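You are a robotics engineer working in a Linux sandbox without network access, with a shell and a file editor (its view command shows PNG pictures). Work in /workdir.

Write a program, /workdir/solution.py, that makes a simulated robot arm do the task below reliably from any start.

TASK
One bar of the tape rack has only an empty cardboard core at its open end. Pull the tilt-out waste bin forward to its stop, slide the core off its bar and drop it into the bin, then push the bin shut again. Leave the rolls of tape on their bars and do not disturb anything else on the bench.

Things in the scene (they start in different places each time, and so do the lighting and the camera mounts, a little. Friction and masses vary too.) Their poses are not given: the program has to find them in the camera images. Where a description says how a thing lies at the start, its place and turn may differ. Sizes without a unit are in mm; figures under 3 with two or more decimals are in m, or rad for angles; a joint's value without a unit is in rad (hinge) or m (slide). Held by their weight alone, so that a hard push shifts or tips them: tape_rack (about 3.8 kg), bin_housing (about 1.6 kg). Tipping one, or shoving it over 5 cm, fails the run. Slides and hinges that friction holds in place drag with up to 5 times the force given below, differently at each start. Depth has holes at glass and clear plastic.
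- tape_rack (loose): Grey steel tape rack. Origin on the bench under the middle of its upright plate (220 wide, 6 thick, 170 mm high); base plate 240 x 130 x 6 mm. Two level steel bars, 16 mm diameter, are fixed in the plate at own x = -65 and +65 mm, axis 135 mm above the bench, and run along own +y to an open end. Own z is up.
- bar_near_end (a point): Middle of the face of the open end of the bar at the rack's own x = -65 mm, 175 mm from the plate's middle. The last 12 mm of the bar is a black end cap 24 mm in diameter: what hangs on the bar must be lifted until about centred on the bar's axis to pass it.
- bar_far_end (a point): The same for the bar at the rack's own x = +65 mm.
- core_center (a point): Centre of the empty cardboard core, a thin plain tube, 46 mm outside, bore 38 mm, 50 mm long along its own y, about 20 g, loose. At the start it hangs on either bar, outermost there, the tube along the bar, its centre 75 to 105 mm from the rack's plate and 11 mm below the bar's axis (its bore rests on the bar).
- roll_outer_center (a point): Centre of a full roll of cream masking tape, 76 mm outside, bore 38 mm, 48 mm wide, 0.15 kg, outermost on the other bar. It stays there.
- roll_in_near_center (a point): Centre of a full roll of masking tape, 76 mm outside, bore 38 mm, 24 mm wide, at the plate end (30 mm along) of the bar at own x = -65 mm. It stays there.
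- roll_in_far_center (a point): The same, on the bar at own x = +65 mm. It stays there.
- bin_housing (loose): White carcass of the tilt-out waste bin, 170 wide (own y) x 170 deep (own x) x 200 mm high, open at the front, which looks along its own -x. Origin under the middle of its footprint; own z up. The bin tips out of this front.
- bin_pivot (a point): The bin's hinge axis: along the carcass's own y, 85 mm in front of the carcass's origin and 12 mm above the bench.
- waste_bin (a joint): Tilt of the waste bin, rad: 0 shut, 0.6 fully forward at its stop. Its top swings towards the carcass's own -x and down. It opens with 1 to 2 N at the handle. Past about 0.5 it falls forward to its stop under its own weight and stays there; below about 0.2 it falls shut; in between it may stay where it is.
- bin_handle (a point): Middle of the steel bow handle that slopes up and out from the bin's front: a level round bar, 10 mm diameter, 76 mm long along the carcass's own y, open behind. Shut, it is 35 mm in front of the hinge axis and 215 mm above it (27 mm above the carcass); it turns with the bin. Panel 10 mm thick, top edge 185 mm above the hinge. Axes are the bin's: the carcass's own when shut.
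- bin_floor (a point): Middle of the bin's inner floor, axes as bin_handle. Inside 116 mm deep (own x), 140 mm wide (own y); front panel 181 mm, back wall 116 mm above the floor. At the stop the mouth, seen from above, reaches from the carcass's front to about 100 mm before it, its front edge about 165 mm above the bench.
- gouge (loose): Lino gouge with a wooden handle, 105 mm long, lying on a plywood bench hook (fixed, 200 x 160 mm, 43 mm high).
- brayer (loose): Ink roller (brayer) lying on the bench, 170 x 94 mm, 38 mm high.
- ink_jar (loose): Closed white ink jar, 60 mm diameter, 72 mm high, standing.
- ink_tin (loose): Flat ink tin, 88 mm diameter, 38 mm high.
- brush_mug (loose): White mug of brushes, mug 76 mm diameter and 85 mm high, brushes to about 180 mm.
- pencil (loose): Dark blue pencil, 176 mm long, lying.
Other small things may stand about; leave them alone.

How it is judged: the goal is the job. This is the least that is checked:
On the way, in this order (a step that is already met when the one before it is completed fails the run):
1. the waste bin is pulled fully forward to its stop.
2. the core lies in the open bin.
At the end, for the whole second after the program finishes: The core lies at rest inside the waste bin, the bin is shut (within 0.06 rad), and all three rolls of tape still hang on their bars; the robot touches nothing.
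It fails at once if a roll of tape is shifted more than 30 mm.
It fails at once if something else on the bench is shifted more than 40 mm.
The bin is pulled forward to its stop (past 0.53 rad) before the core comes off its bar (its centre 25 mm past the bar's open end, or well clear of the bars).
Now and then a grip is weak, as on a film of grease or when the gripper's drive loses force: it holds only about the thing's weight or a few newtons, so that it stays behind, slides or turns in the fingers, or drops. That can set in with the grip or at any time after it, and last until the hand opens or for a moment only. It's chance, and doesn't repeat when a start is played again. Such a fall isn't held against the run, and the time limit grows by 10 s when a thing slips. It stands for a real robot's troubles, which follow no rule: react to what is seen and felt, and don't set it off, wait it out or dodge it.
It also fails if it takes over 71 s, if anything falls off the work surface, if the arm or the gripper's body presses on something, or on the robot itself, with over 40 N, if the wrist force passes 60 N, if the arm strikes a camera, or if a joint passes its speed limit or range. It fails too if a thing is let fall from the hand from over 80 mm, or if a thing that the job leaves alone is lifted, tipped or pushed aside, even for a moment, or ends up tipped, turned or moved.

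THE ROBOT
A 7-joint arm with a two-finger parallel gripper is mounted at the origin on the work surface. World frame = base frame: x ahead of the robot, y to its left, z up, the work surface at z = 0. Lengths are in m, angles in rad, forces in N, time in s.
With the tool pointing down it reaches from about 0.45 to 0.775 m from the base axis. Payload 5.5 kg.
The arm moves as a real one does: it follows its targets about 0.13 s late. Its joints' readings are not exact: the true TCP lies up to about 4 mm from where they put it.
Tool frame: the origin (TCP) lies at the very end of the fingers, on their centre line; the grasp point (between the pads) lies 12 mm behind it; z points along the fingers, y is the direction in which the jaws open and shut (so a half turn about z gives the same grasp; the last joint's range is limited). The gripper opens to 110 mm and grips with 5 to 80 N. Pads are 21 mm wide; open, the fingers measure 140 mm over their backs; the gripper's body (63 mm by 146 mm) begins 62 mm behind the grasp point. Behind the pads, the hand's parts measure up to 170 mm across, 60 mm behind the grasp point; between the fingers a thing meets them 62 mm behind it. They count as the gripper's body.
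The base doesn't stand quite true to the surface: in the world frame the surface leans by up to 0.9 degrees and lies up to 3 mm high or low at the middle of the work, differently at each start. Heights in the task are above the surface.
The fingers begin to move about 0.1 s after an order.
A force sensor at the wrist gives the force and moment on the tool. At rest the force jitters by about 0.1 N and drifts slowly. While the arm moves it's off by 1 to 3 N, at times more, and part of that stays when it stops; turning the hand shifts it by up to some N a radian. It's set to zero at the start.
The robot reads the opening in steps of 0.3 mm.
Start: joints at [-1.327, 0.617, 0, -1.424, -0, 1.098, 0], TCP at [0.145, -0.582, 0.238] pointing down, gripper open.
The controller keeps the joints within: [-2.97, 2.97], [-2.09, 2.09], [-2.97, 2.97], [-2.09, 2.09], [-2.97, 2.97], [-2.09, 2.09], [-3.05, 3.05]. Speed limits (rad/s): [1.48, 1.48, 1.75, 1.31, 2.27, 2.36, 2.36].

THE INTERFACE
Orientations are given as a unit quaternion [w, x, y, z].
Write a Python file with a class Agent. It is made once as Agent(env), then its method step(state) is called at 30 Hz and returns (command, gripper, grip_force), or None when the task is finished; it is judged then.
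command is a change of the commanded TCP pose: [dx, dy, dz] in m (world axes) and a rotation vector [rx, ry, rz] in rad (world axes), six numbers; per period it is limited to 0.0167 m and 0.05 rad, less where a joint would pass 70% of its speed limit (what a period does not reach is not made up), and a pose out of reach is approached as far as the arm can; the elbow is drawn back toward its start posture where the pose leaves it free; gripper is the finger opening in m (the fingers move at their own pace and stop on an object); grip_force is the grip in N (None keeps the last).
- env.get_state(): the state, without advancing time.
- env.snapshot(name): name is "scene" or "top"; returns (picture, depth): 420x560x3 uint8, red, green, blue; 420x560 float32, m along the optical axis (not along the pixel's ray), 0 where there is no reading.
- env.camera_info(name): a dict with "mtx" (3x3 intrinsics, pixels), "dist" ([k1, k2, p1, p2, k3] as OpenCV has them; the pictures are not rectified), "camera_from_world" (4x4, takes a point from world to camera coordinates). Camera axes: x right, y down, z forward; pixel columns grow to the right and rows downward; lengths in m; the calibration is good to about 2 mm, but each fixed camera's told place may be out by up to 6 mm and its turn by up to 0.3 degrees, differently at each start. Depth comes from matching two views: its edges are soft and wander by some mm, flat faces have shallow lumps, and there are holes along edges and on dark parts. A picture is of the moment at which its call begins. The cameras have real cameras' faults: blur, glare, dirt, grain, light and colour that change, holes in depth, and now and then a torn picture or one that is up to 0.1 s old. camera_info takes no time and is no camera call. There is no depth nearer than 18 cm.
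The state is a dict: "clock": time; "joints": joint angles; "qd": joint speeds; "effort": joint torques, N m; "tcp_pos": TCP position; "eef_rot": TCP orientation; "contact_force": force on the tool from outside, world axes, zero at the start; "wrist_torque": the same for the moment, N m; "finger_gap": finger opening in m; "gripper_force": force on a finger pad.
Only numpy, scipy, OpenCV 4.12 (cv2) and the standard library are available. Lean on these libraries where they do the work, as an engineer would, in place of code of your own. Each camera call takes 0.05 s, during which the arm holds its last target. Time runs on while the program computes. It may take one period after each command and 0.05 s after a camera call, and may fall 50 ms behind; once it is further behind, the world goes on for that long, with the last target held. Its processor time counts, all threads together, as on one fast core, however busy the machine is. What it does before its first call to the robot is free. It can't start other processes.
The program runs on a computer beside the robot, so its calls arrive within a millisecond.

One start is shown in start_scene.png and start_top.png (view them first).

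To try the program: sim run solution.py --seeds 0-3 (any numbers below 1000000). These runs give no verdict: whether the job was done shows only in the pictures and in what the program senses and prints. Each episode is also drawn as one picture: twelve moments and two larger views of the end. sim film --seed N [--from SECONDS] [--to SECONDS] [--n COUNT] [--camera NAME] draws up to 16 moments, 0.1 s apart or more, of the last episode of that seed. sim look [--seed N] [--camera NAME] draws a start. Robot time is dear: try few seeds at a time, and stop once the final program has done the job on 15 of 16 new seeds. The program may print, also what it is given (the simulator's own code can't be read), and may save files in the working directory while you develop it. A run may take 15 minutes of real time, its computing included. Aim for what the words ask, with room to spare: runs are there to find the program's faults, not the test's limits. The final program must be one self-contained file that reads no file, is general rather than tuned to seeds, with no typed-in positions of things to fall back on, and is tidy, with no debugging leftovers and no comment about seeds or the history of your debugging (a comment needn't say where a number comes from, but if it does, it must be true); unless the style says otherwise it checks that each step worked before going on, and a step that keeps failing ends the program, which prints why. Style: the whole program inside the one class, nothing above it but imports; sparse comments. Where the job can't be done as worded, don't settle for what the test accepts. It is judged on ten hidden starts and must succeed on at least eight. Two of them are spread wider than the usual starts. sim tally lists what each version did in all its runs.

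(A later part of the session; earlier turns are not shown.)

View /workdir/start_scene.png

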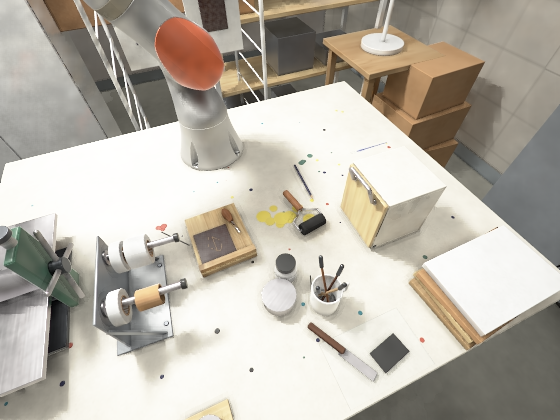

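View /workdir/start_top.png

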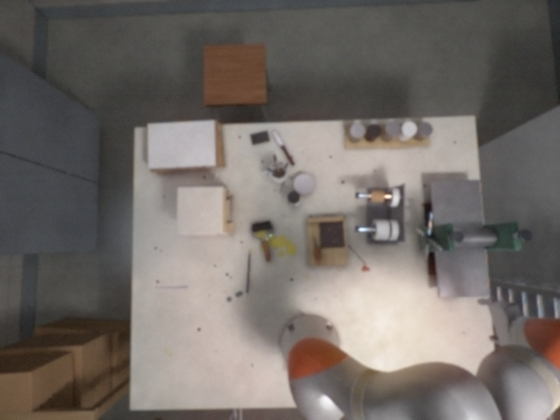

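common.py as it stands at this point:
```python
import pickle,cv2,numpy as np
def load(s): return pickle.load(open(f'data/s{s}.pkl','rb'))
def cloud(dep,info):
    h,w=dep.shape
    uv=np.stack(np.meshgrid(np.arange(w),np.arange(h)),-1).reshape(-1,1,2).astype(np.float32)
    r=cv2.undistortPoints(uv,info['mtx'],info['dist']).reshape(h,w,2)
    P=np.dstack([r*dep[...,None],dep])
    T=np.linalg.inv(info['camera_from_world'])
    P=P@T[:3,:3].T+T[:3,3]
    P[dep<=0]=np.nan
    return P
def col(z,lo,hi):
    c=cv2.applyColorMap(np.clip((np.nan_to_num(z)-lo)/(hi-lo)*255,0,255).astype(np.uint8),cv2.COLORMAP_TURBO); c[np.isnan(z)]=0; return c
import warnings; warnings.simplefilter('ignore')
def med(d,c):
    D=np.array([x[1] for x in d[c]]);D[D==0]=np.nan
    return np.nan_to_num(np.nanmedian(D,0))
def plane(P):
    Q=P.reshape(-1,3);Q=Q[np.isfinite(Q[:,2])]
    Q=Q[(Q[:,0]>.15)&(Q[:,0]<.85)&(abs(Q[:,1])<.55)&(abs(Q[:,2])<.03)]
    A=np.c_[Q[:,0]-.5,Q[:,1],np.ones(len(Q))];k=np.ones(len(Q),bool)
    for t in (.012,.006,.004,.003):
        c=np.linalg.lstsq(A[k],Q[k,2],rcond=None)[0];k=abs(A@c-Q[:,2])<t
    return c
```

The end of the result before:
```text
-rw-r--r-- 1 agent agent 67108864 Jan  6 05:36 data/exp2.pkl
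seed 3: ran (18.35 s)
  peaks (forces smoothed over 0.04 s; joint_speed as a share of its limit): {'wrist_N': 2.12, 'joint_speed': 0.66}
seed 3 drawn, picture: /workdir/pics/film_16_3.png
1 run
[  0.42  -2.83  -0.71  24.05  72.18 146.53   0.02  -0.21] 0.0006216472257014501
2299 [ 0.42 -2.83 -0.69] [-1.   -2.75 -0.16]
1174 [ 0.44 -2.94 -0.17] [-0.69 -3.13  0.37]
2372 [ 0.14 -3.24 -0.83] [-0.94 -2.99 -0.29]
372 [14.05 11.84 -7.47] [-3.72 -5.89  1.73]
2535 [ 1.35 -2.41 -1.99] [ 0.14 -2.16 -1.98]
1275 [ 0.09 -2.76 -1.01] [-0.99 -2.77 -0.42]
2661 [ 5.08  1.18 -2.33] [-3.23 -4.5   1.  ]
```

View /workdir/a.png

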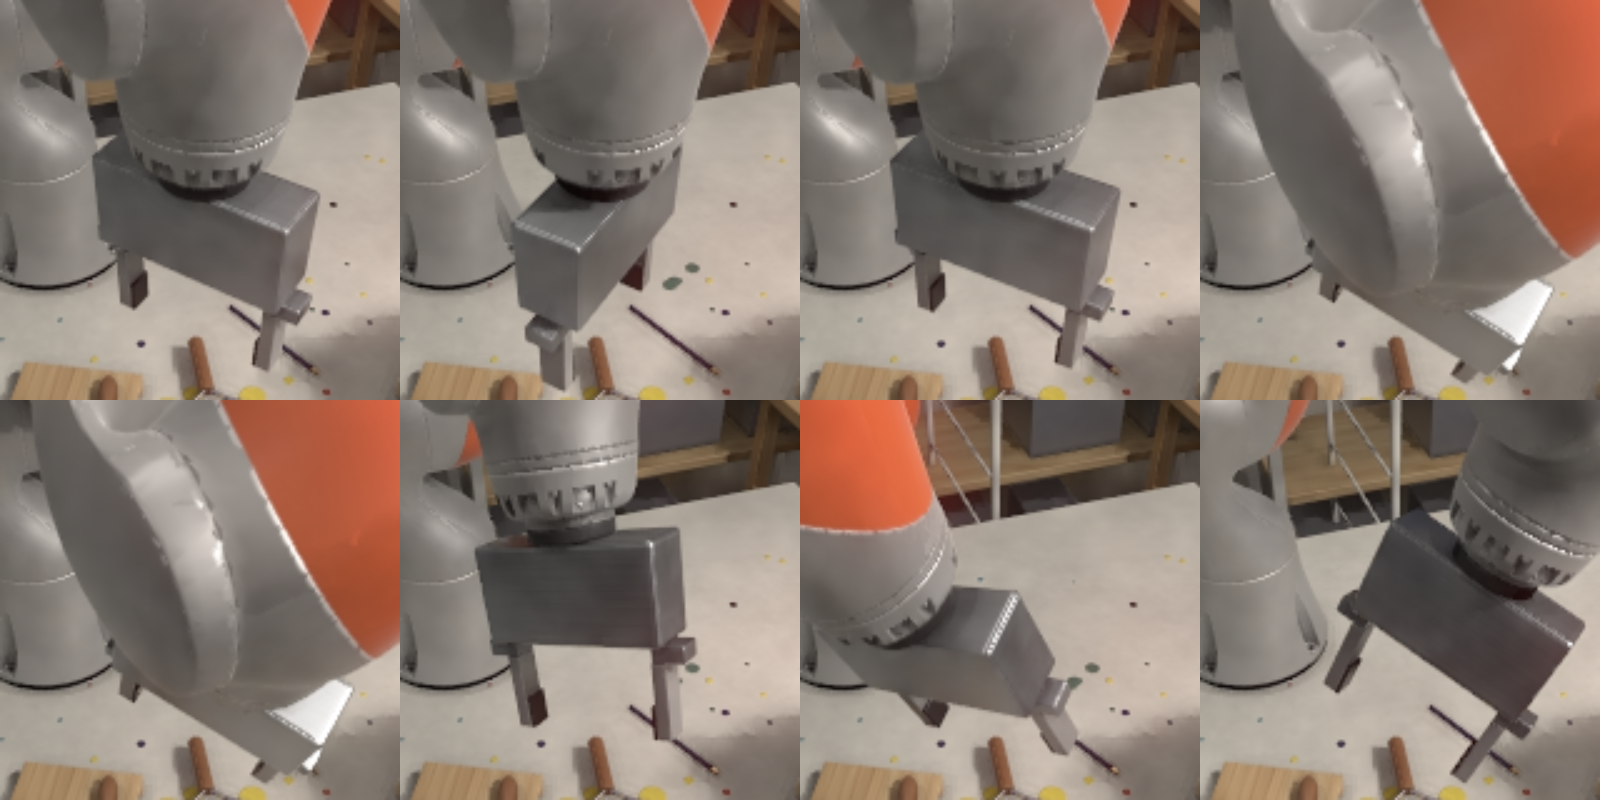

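```bash
cd /workdir; cat > solution.py <<'E'
import cv2
import numpy as np
from scipy.ndimage import uniform_filter1d
from scipy.optimize import least_squares
from scipy.spatial.transform import Rotation


class Agent:
    """Opens the tilt-out bin, puts the empty tape core into it and shuts it."""

    RATE = 30
    PAD_DEPTH = 0.012
    WRIST_LENGTH = 0.272
    SHOULDER = np.array([0, 0, 0.36])
    WRIST_REACH = (0.425, 0.785)
    GRIP = 20.0
    TRIES = 4

    CELL = 0.006
    MAP_X = np.arange(0.15, 0.95, CELL)
    MAP_Y = np.arange(-0.7, 0.8, CELL)

    BAR_X, BAR_Z, BAR_END, HANG_Z = 0.065, 0.135, 0.175, 0.124
    CORE_RADIUS, CORE_HALF = 0.023, 0.025
    PIVOT = np.array([-0.085, 0, 0.012])
    HANDLE = np.array([-0.035, 0, 0.215])
    STOP = 0.6

    class Failure(Exception):
        pass

    def __init__(self, env):
        cv2.setNumThreads(1)
        self.env = env
        self.gap = 0.11
        self.rays, self.benches, self.sightings = {}, {}, []
        self.script = self.job()

    def step(self, state):
        self.state = state
        try:
            command = next(self.script, None)
        except self.Failure as why:
            print(f"Stopped at {state['clock']:.1f} s: {why}")
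            return None
        return None if command is None else (command, self.gap, self.GRIP)

    def job(self):
        self.survey()
        self.take_pose()
        yield from self.swing_bin(0.0, self.STOP)
        yield from self.take_off_bar()
        yield from self.put_in_bin()
        yield from self.travel(self.pose_at(self.frame_point(self.bin, [-.35,0,.28]), self.pose[3]), .28)
        self.look('scene'); self.look('top')
        yield from self.swing_bin(self.STOP, 0.0)

    # ---- The steps of the job

    def swing_bin(self, start, end):
        """Cage the handle between the fingers and lead it along its arc."""
        arc = [self.handle_point(a) for a in np.linspace(start, end, 13)]
        self.gap = 0.032 if start < 0.3 else 0.026
        turn = self.turn_for(self.bin[2], arc[0])
        if not self.sightings:
            yield from self.sight_hand(arc[0] + [0, 0, 0.05], turn, 0.35)
        yield from self.travel(self.pose_at(arc[0] + [0, 0, 0.035], turn), 0.255)
        yield from self.follow([self.pose_at(arc[0], turn)], 0.05, force=5)
        self.gap = 0.018
        yield from self.wait(0.3)
        yield from self.follow([self.pose_at(p, turn) for p in arc], 0.06, force=8)
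        self.gap = 0.024
        yield from self.wait(0.25)
        yield from self.follow([self.pose + [0, 0, 0.05, 0, 0, 0]], 0.12)
        self.look('scene'); self.look('top')

    def take_off_bar(self):
        x, y = self.side * self.BAR_X, self.core_y
        core = self.frame_point(self.rack, [x, y, self.HANG_Z + 0.002])
        turn = self.turn_for(self.rack[2], core, self.frame_point(self.bin, self.PIVOT))
        yield from self.sight_hand(core + [0, 0, 0.09], turn, 0.255)
        self.gap = 0.072
        yield from self.follow([self.pose_at(core + [0, 0, 0.06], turn)], 0.15)
        yield from self.follow([self.pose_at(core, turn)], 0.08, force=6)
        self.gap = 0.03
        yield from self.wait(0.6)
        lifted, off = (self.pose_at(self.frame_point(self.rack, [x, v, self.BAR_Z + 0.002]), turn)
                       for v in (y, self.BAR_END + self.CORE_HALF + 0.012))
        yield from self.follow([lifted], 0.05, force=5)
        yield from self.follow([off], 0.06, force=4)

    def put_in_bin(self):
        lean = 0.2
        back = np.array([-np.sin(lean), 0, np.cos(lean)])
        low = np.array([self.PIVOT[0] - 0.025, 0, 0.128])
        above, inside = (self.frame_point(self.bin, low + d * back) for d in (0.115, 0.025))
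        turn = self.turn_for(self.bin[2] + np.pi / 2, above)
        tilt = lean * np.array([np.sin(self.bin[2]), -np.cos(self.bin[2])])
        yield from self.travel(self.pose_at(above, turn, tilt), 0.24)
        yield from self.follow([self.pose_at(inside, turn, tilt)], 0.1, force=5)
        yield from self.follow([self.pose_at(self.frame_point(self.bin, low), turn, tilt)], 0.03, force=3)
        self.gap = 0.064
        yield from self.wait(0.5)
        yield from self.follow([self.pose_at(above, turn, tilt)], 0.15)

    def sight_hand(self, point, turn, height):
        """Measure the scene camera's offset from the arm by fitting the gripper's body."""
        view = self.camera_place("scene") - point
        corner_on = np.arctan2(view[1], view[0]) + np.pi / 4
        turn += (corner_on - turn + np.pi / 4) % (np.pi / 2) - np.pi / 4
        yield from self.travel(self.pose_at(point, turn), height)
        cloud = self.to_world(self.look("scene", 3)) - self.state["tcp_pos"]
        axes = self.tool_rotation().as_matrix()
        shift = np.zeros(3)
        for margin in (0.02, 0.006):
            q = (cloud - shift) @ axes
            keep = (self.box(q, [0, 0, -0.11], [0.025, 0.073, 0.0365]) < margin) & (q[:, 2] < -0.08)
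            body = cloud[keep & ((abs(q[:, 1]) > 0.04) | (q[:, 2] > -0.135))]
            fit = self.fit(lambda s: self.box((body - s) @ axes, [0, 0, -0.11], [0.0245, 0.0725, 0.0365]), shift)
            shift = fit.x
        self.sightings.append((self.state["tcp_pos"], shift))

    # ---- Motion. A pose is the grasp point, the jaws' heading and the tool's tilt about x and y.

    def pose_at(self, point, turn, tilt=(0, 0)):
        point = self.to_world(point)
        if self.sightings:
            places, shifts = map(np.array, zip(*self.sightings))
            weights = 1 / (np.sum((places - point)[:, :2] ** 2, axis=1) + 1e-3)
            point = point - np.average(shifts, axis=0, weights=weights)
        return np.r_[point, turn, tilt]

    def turn_for(self, heading, *places):
        """The equivalent jaw heading nearest the present one that keeps the last joint in range."""
        turns = heading + np.pi * np.arange(-4, 5)
        joint = np.max([abs(np.arctan2(p[1], p[0]) + np.pi / 2 - turns) for p in places], axis=0)
        return turns[np.argmin(abs(turns - self.pose[3]) + 100 * np.maximum(joint - 2.2, 0))]

    def tool_rotation(self):
        return Rotation.from_quat(self.state["eef_rot"], scalar_first=True)

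    def tcp_for(self, pose):
        """TCP position and rotation for a pose, leaning the tool where the wrist would be out of reach."""
        rotation = Rotation.from_rotvec([pose[4], pose[5], 0]) * Rotation.from_euler(
            "xz", [np.pi, pose[3] + np.pi / 2])
        arm = pose[:3] - self.SHOULDER
        hand = -self.WRIST_LENGTH * rotation.apply([0, 0, 1])
        reach = np.linalg.norm(arm + hand)
        wanted = np.clip(reach, *self.WRIST_REACH)
        if wanted != reach:
            a, b = np.linalg.norm(arm), self.WRIST_LENGTH
            now, then = np.arccos(np.clip((np.array([reach, wanted]) ** 2 - a * a - b * b) / (2 * a * b), -1, 1))
            axis = np.cross(arm, hand)
            rotation = Rotation.from_rotvec(axis / np.linalg.norm(axis) * (then - now)) * rotation
        return pose[:3] + rotation.apply([0, 0, self.PAD_DEPTH]), rotation

    def take_pose(self):
        self.target = self.state["tcp_pos"], self.tool_rotation()
        _, jaws, fingers = self.target[1].as_matrix().T
        self.pose = np.r_[self.target[0] - self.PAD_DEPTH * fingers, np.arctan2(jaws[1], jaws[0]), 0, 0]

    def command(self, pose):
        position, rotation = self.tcp_for(pose)
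        shift, spin = position - self.target[0], (rotation * self.target[1].inv()).as_rotvec()
        shift, spin = (v * min(1, most / (np.linalg.norm(v) + 1e-12)) for v, most in ((shift, 0.0165), (spin, 0.049)))
        self.pose, self.target = pose, (self.target[0] + shift, Rotation.from_rotvec(spin) * self.target[1])
        return np.r_[shift, spin]

    def wait(self, seconds):
        for _ in range(round(seconds * self.RATE)):
            yield self.command(self.pose)

    def follow(self, poses, speed, force=None, carry_on=None):
        """Move smoothly through poses. Returns False if a contact force or carry_on() stopped it."""
        poses = np.array([self.pose, *poses])
        legs = np.diff(poses, axis=0)
        times = np.r_[0, np.cumsum(np.max([np.linalg.norm(legs[:, :3], axis=1) / speed, abs(legs[:, 3]) / 1.1,
                                           np.linalg.norm(legs[:, 4:], axis=1) / 0.6], axis=0) + 1e-6)]
        ramp = 2 * int(2 + 12 * speed) + 1
        ticks = np.arange(-(ramp // 2), times[-1] * self.RATE + ramp // 2 + 1) / self.RATE
        path = np.column_stack([np.interp(ticks, times, column) for column in poses.T])
        path = uniform_filter1d(path, ramp, axis=0, mode="nearest")
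        path = np.vstack([path[1:], np.tile(poses[-1], (7, 1))])
        rest, felt = self.state["contact_force"], np.zeros(3)
        for i, pose in enumerate(path):
            yield self.command(pose)
            felt += 0.5 * (self.state["contact_force"] - rest - felt)
            if force and np.linalg.norm(felt) > force:
                self.pose = path[max(i - 6, 0)]
                yield from self.wait(0.35)
                return False
            if carry_on and not carry_on():
                return False
        return True

    def travel(self, goal, height, speed=0.42, carry_on=None):
        """Rise to a height, swing round the base and come down on the goal."""
        ends = np.array([self.pose, goal])
        ends[:, 2] = np.maximum(ends[:, 2], height)
        share = np.linspace(0, 1, 12)[:, None]
        poses = ends[0] + share * (ends[1] - ends[0])
        polar = np.c_[np.hypot(ends[:, 0], ends[:, 1]), np.arctan2(ends[:, 1], ends[:, 0])]
        radius, angle = (polar[0] + share * (polar[1] - polar[0])).T
        poses[:, 0], poses[:, 1] = radius * np.cos(angle), radius * np.sin(angle)
        if not (yield from self.follow([*poses, goal], speed, carry_on=carry_on)):
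            return False
        yield from self.wait(0.1)
        # Whatever the controller clipped on the way is made up here.
        self.target = self.state["tcp_pos"], self.tool_rotation()
        if np.linalg.norm(self.target[0] - self.tcp_for(goal)[0]) > 0.001:
            yield from self.wait(0.4)
        return True

    # ---- Vision. Clouds are in the bench frame, whose z is the height above the surface.

    def camera_place(self, name):
        return np.linalg.inv(self.env.camera_info(name)["camera_from_world"])[:3, 3]

    def look(self, name, frames=3):
        """Point cloud from the median of several depth pictures, without the smeared edges."""
        stack = np.array([self.env.snapshot(name)[1] for _ in range(frames)])
        stack[stack <= 0] = np.inf
        stack.sort(axis=0)
        valid = np.isfinite(stack).sum(axis=0)
        depth = np.mean([np.take_along_axis(stack, i[None], 0)[0] for i in ((valid - 1) // 2, valid // 2)], axis=0)
        depth[valid == 0] = 0
        keep = cv2.morphologyEx(depth, cv2.MORPH_GRADIENT, np.ones((3, 3), np.uint8)) < 0.022 * depth
        info = self.env.camera_info(name)
        if name not in self.rays:
            pixels = np.indices(depth.shape, np.float32)[::-1].reshape(2, -1).T.copy()
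            flat = cv2.undistortPoints(pixels[:, None], info["mtx"], info["dist"])
            self.rays[name] = np.dstack([flat.reshape(*depth.shape, 2), np.ones(depth.shape)])
        camera = info["camera_from_world"]
        cloud = (self.rays[name][keep] * depth[keep, None] - camera[:3, 3]) @ camera[:3, :3]
        cloud = cloud[(cloud[:, 0] > 0.1) & (cloud[:, 0] < 1) & (abs(cloud[:, 1]) < 0.8) & (cloud[:, 2] > -0.04)]
        if name not in self.benches:
            self.benches[name] = self.find_bench(cloud)
        axes, origin = self.benches[name]
        return (cloud - origin) @ axes

    def find_bench(self, cloud):
        low = cloud[(cloud[:, 0] < 0.85) & (abs(cloud[:, 1]) < 0.55) & (cloud[:, 2] < 0.03)][::3]
        terms, near = np.c_[low[:, :2], np.ones(len(low))], slice(None)
        for band in (0.012, 0.006, 0.004, 0.003, 0.003):
            plane = np.linalg.lstsq(terms[near], low[near, 2], rcond=None)[0]
            near = abs(terms @ plane - low[:, 2]) < band
        return Rotation.from_rotvec([plane[1], -plane[0], 0]).as_matrix(), np.array([0, 0, plane[2]])

    def to_world(self, points):
        axes, origin = self.benches["scene"]
        return points @ axes.T + origin

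    @staticmethod
    def frame_point(frame, point):
        return Rotation.from_euler("z", frame[2]).apply(point) + [frame[0], frame[1], 0]

    @staticmethod
    def in_frame(frame, points):
        c, s = np.cos(frame[2]), np.sin(frame[2])
        return (points - [frame[0], frame[1], 0]) @ np.array([[c, -s, 0], [s, c, 0], [0, 0, 1]])

    def handle_point(self, angle):
        return self.frame_point(self.bin, self.PIVOT + Rotation.from_euler("y", -angle).apply(self.HANDLE))

    @staticmethod
    def fit(distances, guess):
        return least_squares(distances, guess, loss="cauchy", f_scale=0.003, x_scale="jac", xtol=1e-4, ftol=1e-4)

    @staticmethod
    def box(points, centre, half):
        q = abs(points - centre) - half
        return np.linalg.norm(np.maximum(q, 0), axis=1) + np.minimum(q.max(axis=1), 0)

    @staticmethod
    def cylinder(points, centre, radius, half):
        """Signed distance to a cylinder along y."""
        q = points - centre
        a, b = np.hypot(q[:, 0], q[:, 2]) - radius, abs(q[:, 1]) - half
        return np.hypot(np.maximum(a, 0), np.maximum(b, 0)) + np.minimum(np.maximum(a, b), 0)

    def rack_distance(self, q, side, core_y, roll_y):
        parts = [self.box(q, [0, 0, 0.085], [0.11, 0.003, 0.085]),
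                 self.cylinder(q, [side * self.BAR_X, core_y, self.HANG_Z], self.CORE_RADIUS, self.CORE_HALF),
                 self.cylinder(q, [-side * self.BAR_X, roll_y, self.HANG_Z], 0.038, 0.024)]
        q = np.c_[abs(q[:, 0]), q[:, 1:]]
        parts += [self.cylinder(q, [self.BAR_X, 0.03, self.HANG_Z], 0.038, 0.012),
                  self.cylinder(q, [self.BAR_X, self.BAR_END / 2, self.BAR_Z], 0.008, self.BAR_END / 2),
                  self.cylinder(q, [self.BAR_X, self.BAR_END - 0.006, self.BAR_Z], 0.012, 0.006)]
        return np.min(parts, axis=0)

    def shut_bin_distance(self, q):
        return np.minimum(self.box(q, [-0.005, 0, 0.1], [0.09, 0.085, 0.1]),
                          self.cylinder(q, self.PIVOT + self.HANDLE, 0.005, 0.038))

    def search(self, cloud, layers):
        """Best x, y and heading for plan-view templates, each matched in its own band of heights."""
        maps = []
        for low, high, _ in layers:
            band = cloud[(cloud[:, 2] > low) & (cloud[:, 2] < high)]
            maps.append(np.float32(np.histogram2d(band[:, 0], band[:, 1], (self.MAP_X, self.MAP_Y))[0] > 0))
        x, y = self.CELL * np.mgrid[-36:37, -36:37]
        found = []
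        for heading in np.radians(np.arange(0, 360, 6)):
            c, s = np.cos(heading), np.sin(heading)
            score = sum(cv2.filter2D(seen, -1, np.float32(template(c * x + s * y, c * y - s * x)),
                                     borderType=cv2.BORDER_CONSTANT) for seen, (_, _, template) in zip(maps, layers))
            _, best, _, (j, i) = cv2.minMaxLoc(score)
            found.append((best, self.MAP_X[i] + self.CELL / 2, self.MAP_Y[j] + self.CELL / 2, heading))
        return np.array(max(found)[1:])

    @staticmethod
    def rack_template(x, y):
        x = abs(x)
        plate = (x < 0.11) & (abs(y) < 0.008)
        bars = (y > 0) & (abs(x - 0.065) < np.where(y < 0.045, 0.03, 0.02)) & (y < 0.175)
        empty = (x < 0.13) & (y > -0.04) & (y < 0.19) & ((y < -0.012) | (x > 0.11) | ((x < 0.025) & (y > 0.015)))
        return np.select([plate | bars, empty], [1, -1.5])

    @staticmethod
    def carcass_template(x, y):
        edge = np.maximum(abs(x), abs(y))
        return np.select([edge < 0.085, edge < 0.11], [1, -1])

    @staticmethod
    def handle_template(x, y):
        return 5 * ((abs(x + 0.115) < 0.015) & (abs(y) < 0.04))

    def survey(self):
        scene, top = self.look("scene", 7), self.look("top", 3)
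        both = np.vstack([scene, top])

        frame = self.search(both, [(0.115, 0.18, self.rack_template)])
        points = scene[self.box(self.in_frame(frame, scene), [0, 0.085, 0.13], [0.125, 0.11, 0.06]) < 0]
        fits = {side: self.fit(lambda p: self.rack_distance(self.in_frame(p, points), side, *p[3:]),
                               [*frame, 0.09, 0.09]) for side in (-1, 1)}
        self.side = min(fits, key=lambda side: fits[side].cost)
        self.rack, self.core_y = fits[self.side].x[:3], fits[self.side].x[3]

        frame = self.search(both, [(0.19, 0.21, self.carcass_template), (0.21, 0.24, self.handle_template)])
        points = scene[self.box(self.in_frame(frame, scene), [-0.015, 0, 0.14], [0.125, 0.11, 0.11]) < 0][::2]
        self.bin = self.fit(lambda p: self.shut_bin_distance(self.in_frame(p, points)), frame).x
E
cat > devtail.py <<'E'

import pickle as _pk, time as _tm
_Base=Agent
class Agent(_Base):
    def __init__(s,env):
        s._log=[];s._looks=[];s._ev=[];s._name='data/run_%d'%_tm.time_ns();s._shots=[]
        class E:
            def snapshot(_,n):
                r=env.snapshot(n);s._shots.append(r);return r
            def camera_info(_,n): return env.camera_info(n)
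            def get_state(_): return env.get_state()
        super().__init__(E())
    def look(s,name,*a,**k):
        s._shots=[]
        r=super().look(name,*a,**k)
        s._pend=getattr(s,'_pend',0)+1
        s._looks.append(dict(name=name,t=s.state['clock'],state=s.state,shots=s._shots,info=s.env.camera_info(name)))
        return r
    def follow(s,poses,speed,*a,**k):
        t=s.state['clock'];f0=s.state['contact_force'];n=len(s._log)
        r=yield from super().follow(poses,speed,*a,**k)
        F=np.array([l[0]['contact_force'] for l in s._log[n:]])-f0
        if VERB or not r: print('%5.1f-%5.1f v%.2f ok=%s Fmax %.1f end %s gap %.1f gf %.1f err %.1f'%(t,s.state['clock'],speed,r,np.linalg.norm(F,axis=1).max(),F[-1].round(1),s.state['finger_gap']*1e3,s.state['gripper_force'],np.linalg.norm(s.state['tcp_pos']-s.target[0])*1e3))
        return r
    def step(s,st):
        try: r=super().step(st)
        except Exception:
            import traceback;traceback.print_exc();r=None
        if r is None:
            print('sight',[(x[1]*1e3).round(1).tolist() for x in s.sightings],'rack',np.round(s.rack,3),s.side,round(s.core_y,3),'bin',np.round(s.bin,3),s._name)
            _pk.dump(dict(log=s._log,n=len(s._looks),attrs={k:v for k,v in vars(s).items() if k in('rack','bin','side','core_y','benches','sightings')}),open(s._name+'.pkl','wb'))
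            for i,l in enumerate(s._looks): _pk.dump(l,open(s._name+'_%d.pkl'%i,'wb'))
        else: s._log.append((st,s.pose.copy(),r[1]))
        return r
E
cat > mk.sh <<'E'
#!/bin/bash
# mk.sh VERB [extra tail]
(cat solution.py; echo "VERB=$1"; cat devtail.py $2) > dev.py
E
chmod +x mk.sh
python3 - <<'E'
from scipy.spatial.transform import Rotation as R
import numpy as np
print(R.from_euler('xz',[np.pi,.3+np.pi/2]).as_matrix().round(2))
E
```

```text
[[-0.3   0.96  0.  ]
 [ 0.96  0.3   0.  ]
 [ 0.    0.   -1.  ]]
```

```bash
cd /workdir; ./mk.sh 1; time sim run dev.py --seeds 0-0
```

```text
seed 0: ran (36.85 s, 0.58 s of it while the program computed)
  peaks (forces smoothed over 0.04 s; joint_speed as a share of its limit): {'wrist_N': 4.2, 'joint_speed': 0.7}
  printed:
      0.0-  4.7 v0.42 ok=True Fmax 4.5 end [-2.4 -1.1 -0.3] gap 32.0 gf 0.0 err 0.3
      4.8-  5.8 v0.42 ok=True Fmax 1.7 end [0.5 0.5 0.2] gap 32.0 gf 0.0 err 0.0
      5.9-  7.0 v0.05 ok=True Fmax 1.8 end [-0.4 -0.1  0.3] gap 32.0 gf 0.0 err 0.1
      7.3-  9.9 v0.06 ok=True Fmax 3.5 end [0.4 0.5 0.7] gap 17.9 gf 0.3 err 0.2
     10.2- 11.0 v0.12 ok=True Fmax 2.2 end [ 0.1  0.1 -0.8] gap 23.9 gf 0.0 err 0.2
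     11.0- 13.2 v0.42 ok=True Fmax 5.3 end [-0.  -1.8  0.3] gap 23.9 gf 0.0 err 16.9
     13.7- 14.7 v0.15 ok=True Fmax 2.6 end [ 0.2 -0.7 -0.4] gap 72.0 gf 0.0 err 2.3
     14.7- 15.8 v0.08 ok=True Fmax 1.8 end [1.  0.4 0.3] gap 72.0 gf 0.0 err 2.3
     16.4- 17.0 v0.05 ok=True Fmax 1.4 end [ 0.  -0.9 -0.3] gap 44.7 gf 20.0 err 2.3
     17.0- 19.3 v0.06 ok=True Fmax 2.4 end [-0.3  1.   0.2] gap 44.7 gf 20.0 err 2.2
     19.3- 21.2 v0.42 ok=True Fmax 4.6 end [ 0.4 -0.3 -0.1] gap 44.7 gf 20.0 err 2.1
     21.7- 23.0 v0.10 ok=True Fmax 3.0 end [-0.3 -0.3  0.6] gap 44.7 gf 20.0 err 0.1
     23.0- 24.2 v0.03 ok=True Fmax 1.6 end [ 0.4 -0.  -0.3] gap 44.7 gf 20.0 err 0.1
     24.7- 26.0 v0.15 ok=True Fmax 2.5 end [-0.2  0.   0.1] gap 64.0 gf 0.0 err 0.2
     26.0- 27.3 v0.42 ok=True Fmax 4.0 end [ 0.4  0.4 -0.2] gap 64.0 gf 0.0 err 0.3
     27.4- 30.0 v0.42 ok=True Fmax 5.4 end [-0.8  2.4  0.1] gap 26.0 gf 0.0 err 0.2
     30.1- 31.2 v0.05 ok=True Fmax 1.6 end [ 0.  -0.2 -0.2] gap 26.0 gf 0.0 err 0.0
     31.5- 34.0 v0.06 ok=True Fmax 6.4 end [-0.  -2.3  0.6] gap 17.9 gf 0.3 err 0.2
     34.3- 35.2 v0.12 ok=True Fmax 2.3 end [ 0.4  0.1 -0.2] gap 23.9 gf 0.0 err 0.2
    sight [[2.9, -6.6, 6.8], [-0.4, -5.0, 4.8]] rack [ 0.472 -0.248  6.047] 1 0.099 bin [0.464 0.433 1.471] data/run_1799213946775821091
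seed 0 drawn, picture: /workdir/pics/film_17_0.png
1 run

real	0m28.410s
user	0m0.019s
sys	0m0.005s
```

View /workdir/pics/film_17_0.png

```bash
cd /workdir; cat > rl.py <<'E'
import pickle,glob,numpy as np,cv2,sys
from solution import Agent
from common import col
np.set_printoptions(suppress=True,linewidth=200,precision=3)
class Env:
    def snapshot(s,n): s.i+=1;return s.l['shots'][(s.i-1)%len(s.l['shots'])]
    def camera_info(s,n): return s.infos[n]
def loadrun(name=None):
    name=name or sorted(glob.glob('data/run_*_0.pkl'))[-1][:-6]
    r=pickle.load(open(name+'.pkl','rb'));looks=[pickle.load(open(name+'_%d.pkl'%i,'rb')) for i in range(r['n'])]
    e=Env();e.infos={l['name']:l['info'] for l in looks};a=Agent(e);vars(a).update(r['attrs'])
    def look(i):
        e.l=looks[i];e.i=0;a.state=looks[i]['state'];return a.look(looks[i]['name'],len(looks[i]['shots']))
    return a,r['log'],looks,look
def plot(L,ax,org,sc=2000,n=480):
    im=np.zeros((n,n,3),np.uint8)
    px=lambda u,v:(int((u-org[0])*sc),int(n-(v-org[1])*sc))
    for g in range(-40,41):
        c=(50,50,50) if g%5 else (110,110,110)
        cv2.line(im,px(g*.02,-1),px(g*.02,1),c);cv2.line(im,px(-1,g*.02),px(1,g*.02),c)
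    if len(L):
      for q,cl in zip(L,col(L[:,2:3],0,.25)[:,0]): cv2.circle(im,px(q[ax[0]],q[ax[1]]),1,cl.tolist(),-1)
    return im
def crop(l,p,h=60):
    c=l['info']['camera_from_world']@np.r_[p,1];u,v,_=(l['info']['mtx']@(c[:3]/c[2])).astype(int)
    return cv2.resize(np.pad(l['shots'][0][0],((h,h),(h,h),(0,0)))[v:v+2*h,u:u+2*h,::-1],(480,480),interpolation=cv2.INTER_CUBIC)
E
cat > v3.py <<'E'
from rl import *
a,log,looks,look=loadrun()
print([(i,l['name'],round(l['t'],1)) for i,l in enumerate(looks)])
rows=[]
for i in (3,4,6,7):
    L=a.in_frame(a.bin,look(i))-[-.085,0,0];L=L[(abs(L[:,1])<.11)&(L[:,0]>-.18)&(L[:,0]<.06)&(L[:,2]<.23)]
    rows.append(np.hstack([crop(looks[i],a.frame_point(a.bin,[-.13,0,.12])),plot(L,(0,2),(-.18,-.01)),plot(L,(0,1),(-.18,-.12)),plot(L,(1,2),(-.12,-.01))]))
cv2.imwrite('a.png',np.vstack(rows))
for st,p,g in log[::3]:
    if 7.2<st['clock']<10.2 or 31.4<st['clock']<34.3: print('%.1f'%st['clock'],a.in_frame([0,0,a.bin[2]],st['contact_force']).round(1),round(st['gripper_force'],1),round(st['finger_gap']*1e3,1))
for st,p,g in log[::3]:
    if 10.9<st['clock']<14: print('%.1f'%st['clock'],(st['qd']/[1.48, 1.48, 1.75, 1.31, 2.27, 2.36, 2.36]).round(2),st['tcp_pos'],p[:3])
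E
python3 v3.py
```

View /workdir/a.png

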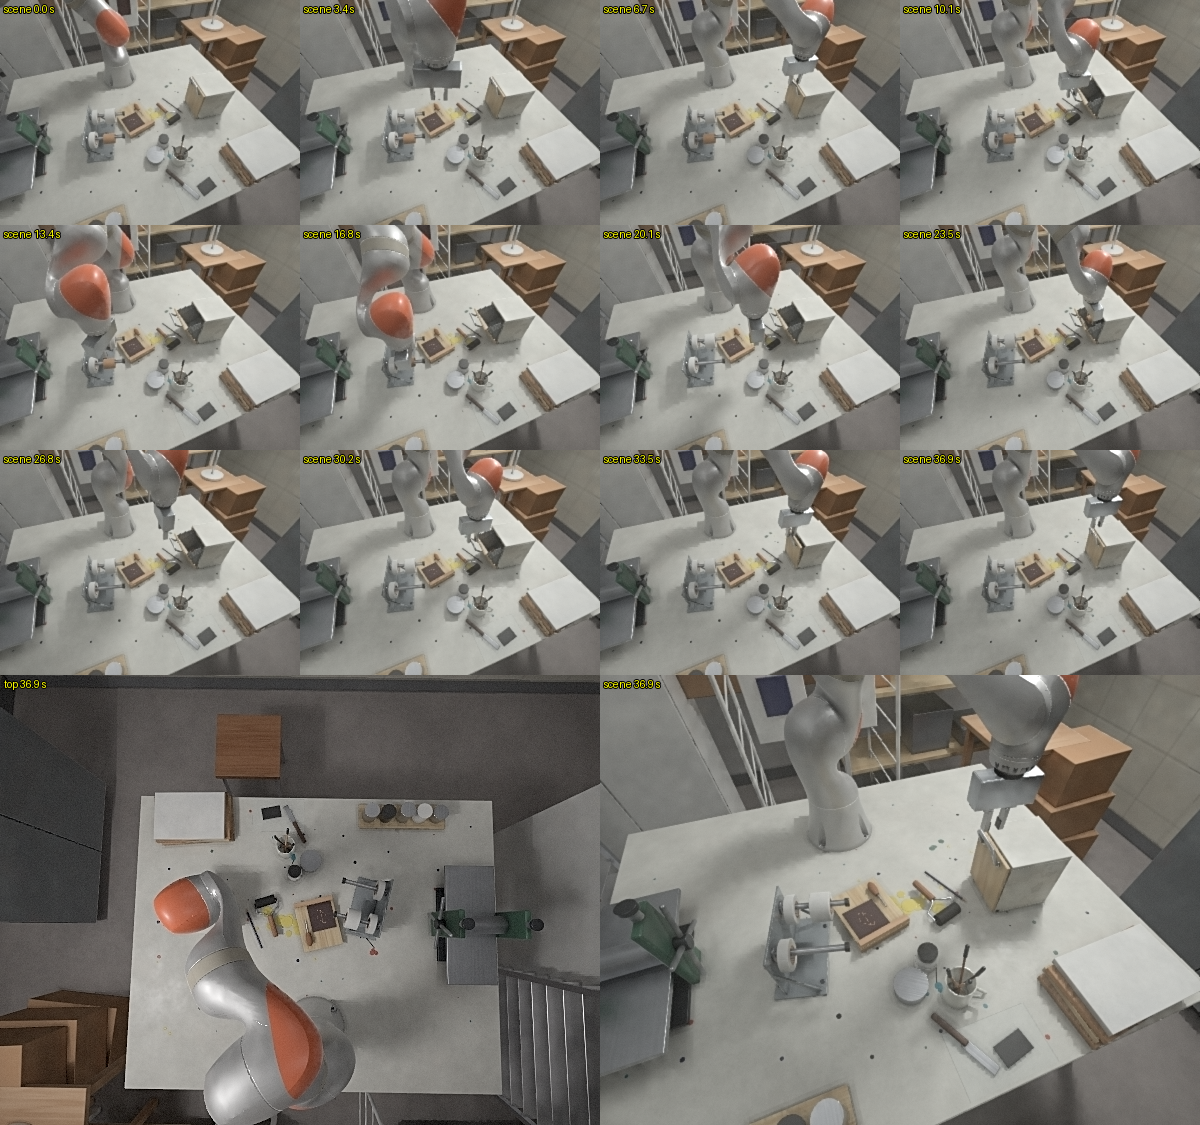

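```text
[(0, 'scene', 0.0), (1, 'top', 0.0), (2, 'scene', 4.8), (3, 'scene', 11.0), (4, 'top', 11.0), (5, 'scene', 13.7), (6, 'scene', 27.4), (7, 'top', 27.4), (8, 'scene', 35.2), (9, 'top', 35.2)]
7.2 [-0.6  1.9 -0.1] 0.0 20.3
7.3 [-0.8  2.  -0.1] 0.0 18.2
7.4 [-0.1  2.1 -0.2] 0.0 17.9
7.5 [ 0.7  1.7 -0.3] 0.0 17.9
7.6 [1.4 2.4 1.1] 1.0 17.9
7.7 [1.6 2.2 1.4] 0.9 17.9
7.8 [1.2 1.4 1.6] 0.8 17.9
7.9 [1.  2.3 1.7] 0.8 17.9
8.0 [1.2 1.8 0.8] 0.8 17.9
8.1 [0.3 2.5 1.2] 0.7 17.9
8.2 [0.6 1.8 1.5] 0.7 17.9
8.3 [-0.2  2.1  2.1] 0.7 17.9
8.4 [-0.1  2.4  1. ] 0.6 17.9
8.5 [0.7 1.7 0.6] 0.6 17.9
8.6 [-0.9  1.8  0.8] 0.6 17.9
8.7 [0.5 1.  1.1] 0.6 17.9
8.8 [0.4 2.3 0.4] 0.5 17.9
8.9 [-0.5  2.9  0.5] 0.5 17.9
9.0 [-0.3  2.2  1.3] 0.5 17.9
9.1 [0.2 1.2 1.2] 0.5 17.9
9.2 [0.3 1.8 0.3] 0.4 17.9
9.3 [0.4 1.  0.4] 0.4 17.9
9.4 [0.4 2.2 1.6] 0.4 17.9
9.5 [-0.2  1.5 -0.5] 0.4 17.9
9.6 [-1.6  0.5  0.4] 0.3 17.9
9.7 [-0.7  1.4 -0.1] 0.3 17.9
9.8 [-0.4  1.4  0.7] 0.3 17.9
9.9 [-0.2  1.8  0.5] 0.4 17.9
10.0 [-1.   2.   0.3] 0.0 20.8
10.1 [-0.9  1.9  0.4] 0.0 23.7
31.5 [ 0.4  1.7 -0.2] 0.7 18.2
31.6 [-1.5  1.9 -0.4] 0.0 17.9
31.7 [-0.5  2.3 -0.6] 0.0 17.9
31.8 [-0.3  1.4 -0.3] 0.0 17.9
31.9 [-3.4  1.9  0.1] 1.2 17.9
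32.0 [-3.4  1.8  0.9] 1.4 17.9
32.1 [-3.3  2.1  0.7] 1.4 17.9
32.2 [-3.6  1.9  1.5] 1.5 17.9
32.3 [-3.8  1.4  0.9] 1.5 17.9
32.4 [-3.7  1.8  2.2] 1.5 17.9
32.5 [-2.5  1.8  3. ] 1.6 17.9
32.6 [-4.9  2.1  3.3] 1.6 17.9
32.7 [-2.4  1.7  2.8] 1.2 17.9
32.8 [-3.5  2.2  2.7] 1.1 17.9
32.9 [-3.4  1.1  1.2] 1.0 17.9
33.0 [-2.8  2.1  1.3] 0.9 17.9
33.1 [-1.4  1.7  1.2] 0.8 17.9
33.2 [-1.8  0.8  1.6] 0.7 17.9
33.3 [-0.6  1.4  1.4] 0.6 17.9
33.4 [-1.6  3.   1.6] 0.5 17.9
33.5 [-0.8  2.   0.8] 0.5 17.9
33.6 [-2.   1.2  0.8] 0.4 17.9
33.7 [-1.   1.5  1. ] 0.4 17.9
33.8 [-1.4  0.7  1.4] 0.3 17.9
33.9 [-1.6  1.6  1.3] 0.3 17.9
34.0 [-1.8  1.7  0.5] 0.3 17.9
34.1 [-1.5  1.5  0.5] 0.3 17.9
34.2 [-1.   1.8  0. ] 0.0 22.4
34.3 [-1.   1.8  0. ] 0.0 23.9
10.9 [ 0.   -0.01 -0.01  0.01  0.    0.01 -0.  ] [0.438 0.204 0.21 ] [0.438 0.204 0.223]
11.0 [ 0. -0. -0.  0.  0.  0. -0.] [0.438 0.204 0.211] [0.438 0.204 0.224]
11.4 [ 0.   -0.02 -0.    0.01  0.    0.02 -0.  ] [0.438 0.204 0.211] [0.439 0.202 0.23 ]
11.5 [-0.04 -0.04  0.    0.05  0.    0.06 -0.07] [0.438 0.203 0.215] [0.445 0.194 0.236]
11.6 [-0.14 -0.03  0.01  0.09 -0.    0.07 -0.2 ] [0.442 0.198 0.221] [0.455 0.179 0.243]
11.7 [-0.25 -0.01  0.01  0.13 -0.    0.08 -0.35] [0.45  0.187 0.227] [0.469 0.157 0.249]
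11.8 [-0.36  0.02  0.02  0.18 -0.01  0.09 -0.51] [0.462 0.169 0.234] [0.487 0.127 0.255]
11.9 [-0.45  0.06  0.02  0.21 -0.01  0.08 -0.63] [0.478 0.144 0.24 ] [0.505 0.091 0.255]
12.0 [-0.49  0.11  0.03  0.21 -0.01  0.05 -0.68] [0.495 0.113 0.242] [0.521 0.053 0.255]
12.1 [-0.5   0.12  0.04  0.21 -0.02  0.04 -0.69] [0.51  0.08  0.243] [0.534 0.014 0.255]
12.2 [-0.51  0.12  0.04  0.21 -0.02  0.04 -0.69] [0.523 0.045 0.243] [ 0.544 -0.027  0.255]
12.3 [-0.52  0.12  0.05  0.21 -0.02  0.04 -0.7 ] [0.534 0.008 0.243] [ 0.55  -0.068  0.255]
12.4 [-0.51  0.13  0.05  0.2  -0.03  0.03 -0.69] [ 0.542 -0.03   0.243] [ 0.554 -0.103  0.249]
12.5 [-0.44  0.16  0.03  0.16 -0.02 -0.01 -0.6 ] [ 0.547 -0.067  0.24 ] [ 0.556 -0.131  0.241]
12.6 [-0.34  0.16  0.02  0.12 -0.02 -0.03 -0.47] [ 0.549 -0.099  0.233] [ 0.556 -0.15   0.233]
12.7 [-0.23  0.13  0.01  0.07 -0.01 -0.04 -0.33] [ 0.551 -0.122  0.225] [ 0.556 -0.161  0.225]
12.8 [-0.13  0.11 -0.    0.02 -0.01 -0.06 -0.19] [ 0.551 -0.138  0.217] [ 0.556 -0.163  0.217]
12.9 [-0.03  0.07 -0.01 -0.02  0.   -0.06 -0.07] [ 0.551 -0.145  0.209] [ 0.556 -0.163  0.215]
13.0 [ 0.    0.03 -0.02 -0.01  0.01 -0.02 -0.02] [ 0.551 -0.147  0.204] [ 0.556 -0.163  0.215]
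13.1 [ 0.01  0.   -0.02 -0.    0.01 -0.01 -0.01] [ 0.551 -0.147  0.203] [ 0.556 -0.163  0.215]
13.2 [ 0.01  0.   -0.02 -0.    0.01 -0.   -0.01] [ 0.551 -0.147  0.203] [ 0.556 -0.163  0.215]
13.3 [-0.09  0.07  0.01  0.13 -0.01  0.03 -0.15] [ 0.551 -0.148  0.203] [ 0.556 -0.163  0.215]
13.4 [-0.05  0.04 -0.    0.08 -0.    0.02 -0.09] [ 0.554 -0.157  0.203] [ 0.556 -0.163  0.215]
13.5 [-0.    0.01 -0.01  0.02  0.01  0.01 -0.03] [ 0.555 -0.16   0.203] [ 0.556 -0.163  0.215]
13.6 [ 0.01  0.   -0.01  0.    0.01  0.   -0.01] [ 0.555 -0.161  0.203] [ 0.556 -0.163  0.215]
13.9 [-0.    0.    0.   -0.   -0.   -0.   -0.02] [ 0.556 -0.161  0.203] [ 0.556 -0.163  0.213]
14.0 [-0.03  0.02  0.03 -0.01 -0.02 -0.02 -0.13] [ 0.556 -0.161  0.201] [ 0.557 -0.163  0.207]
```

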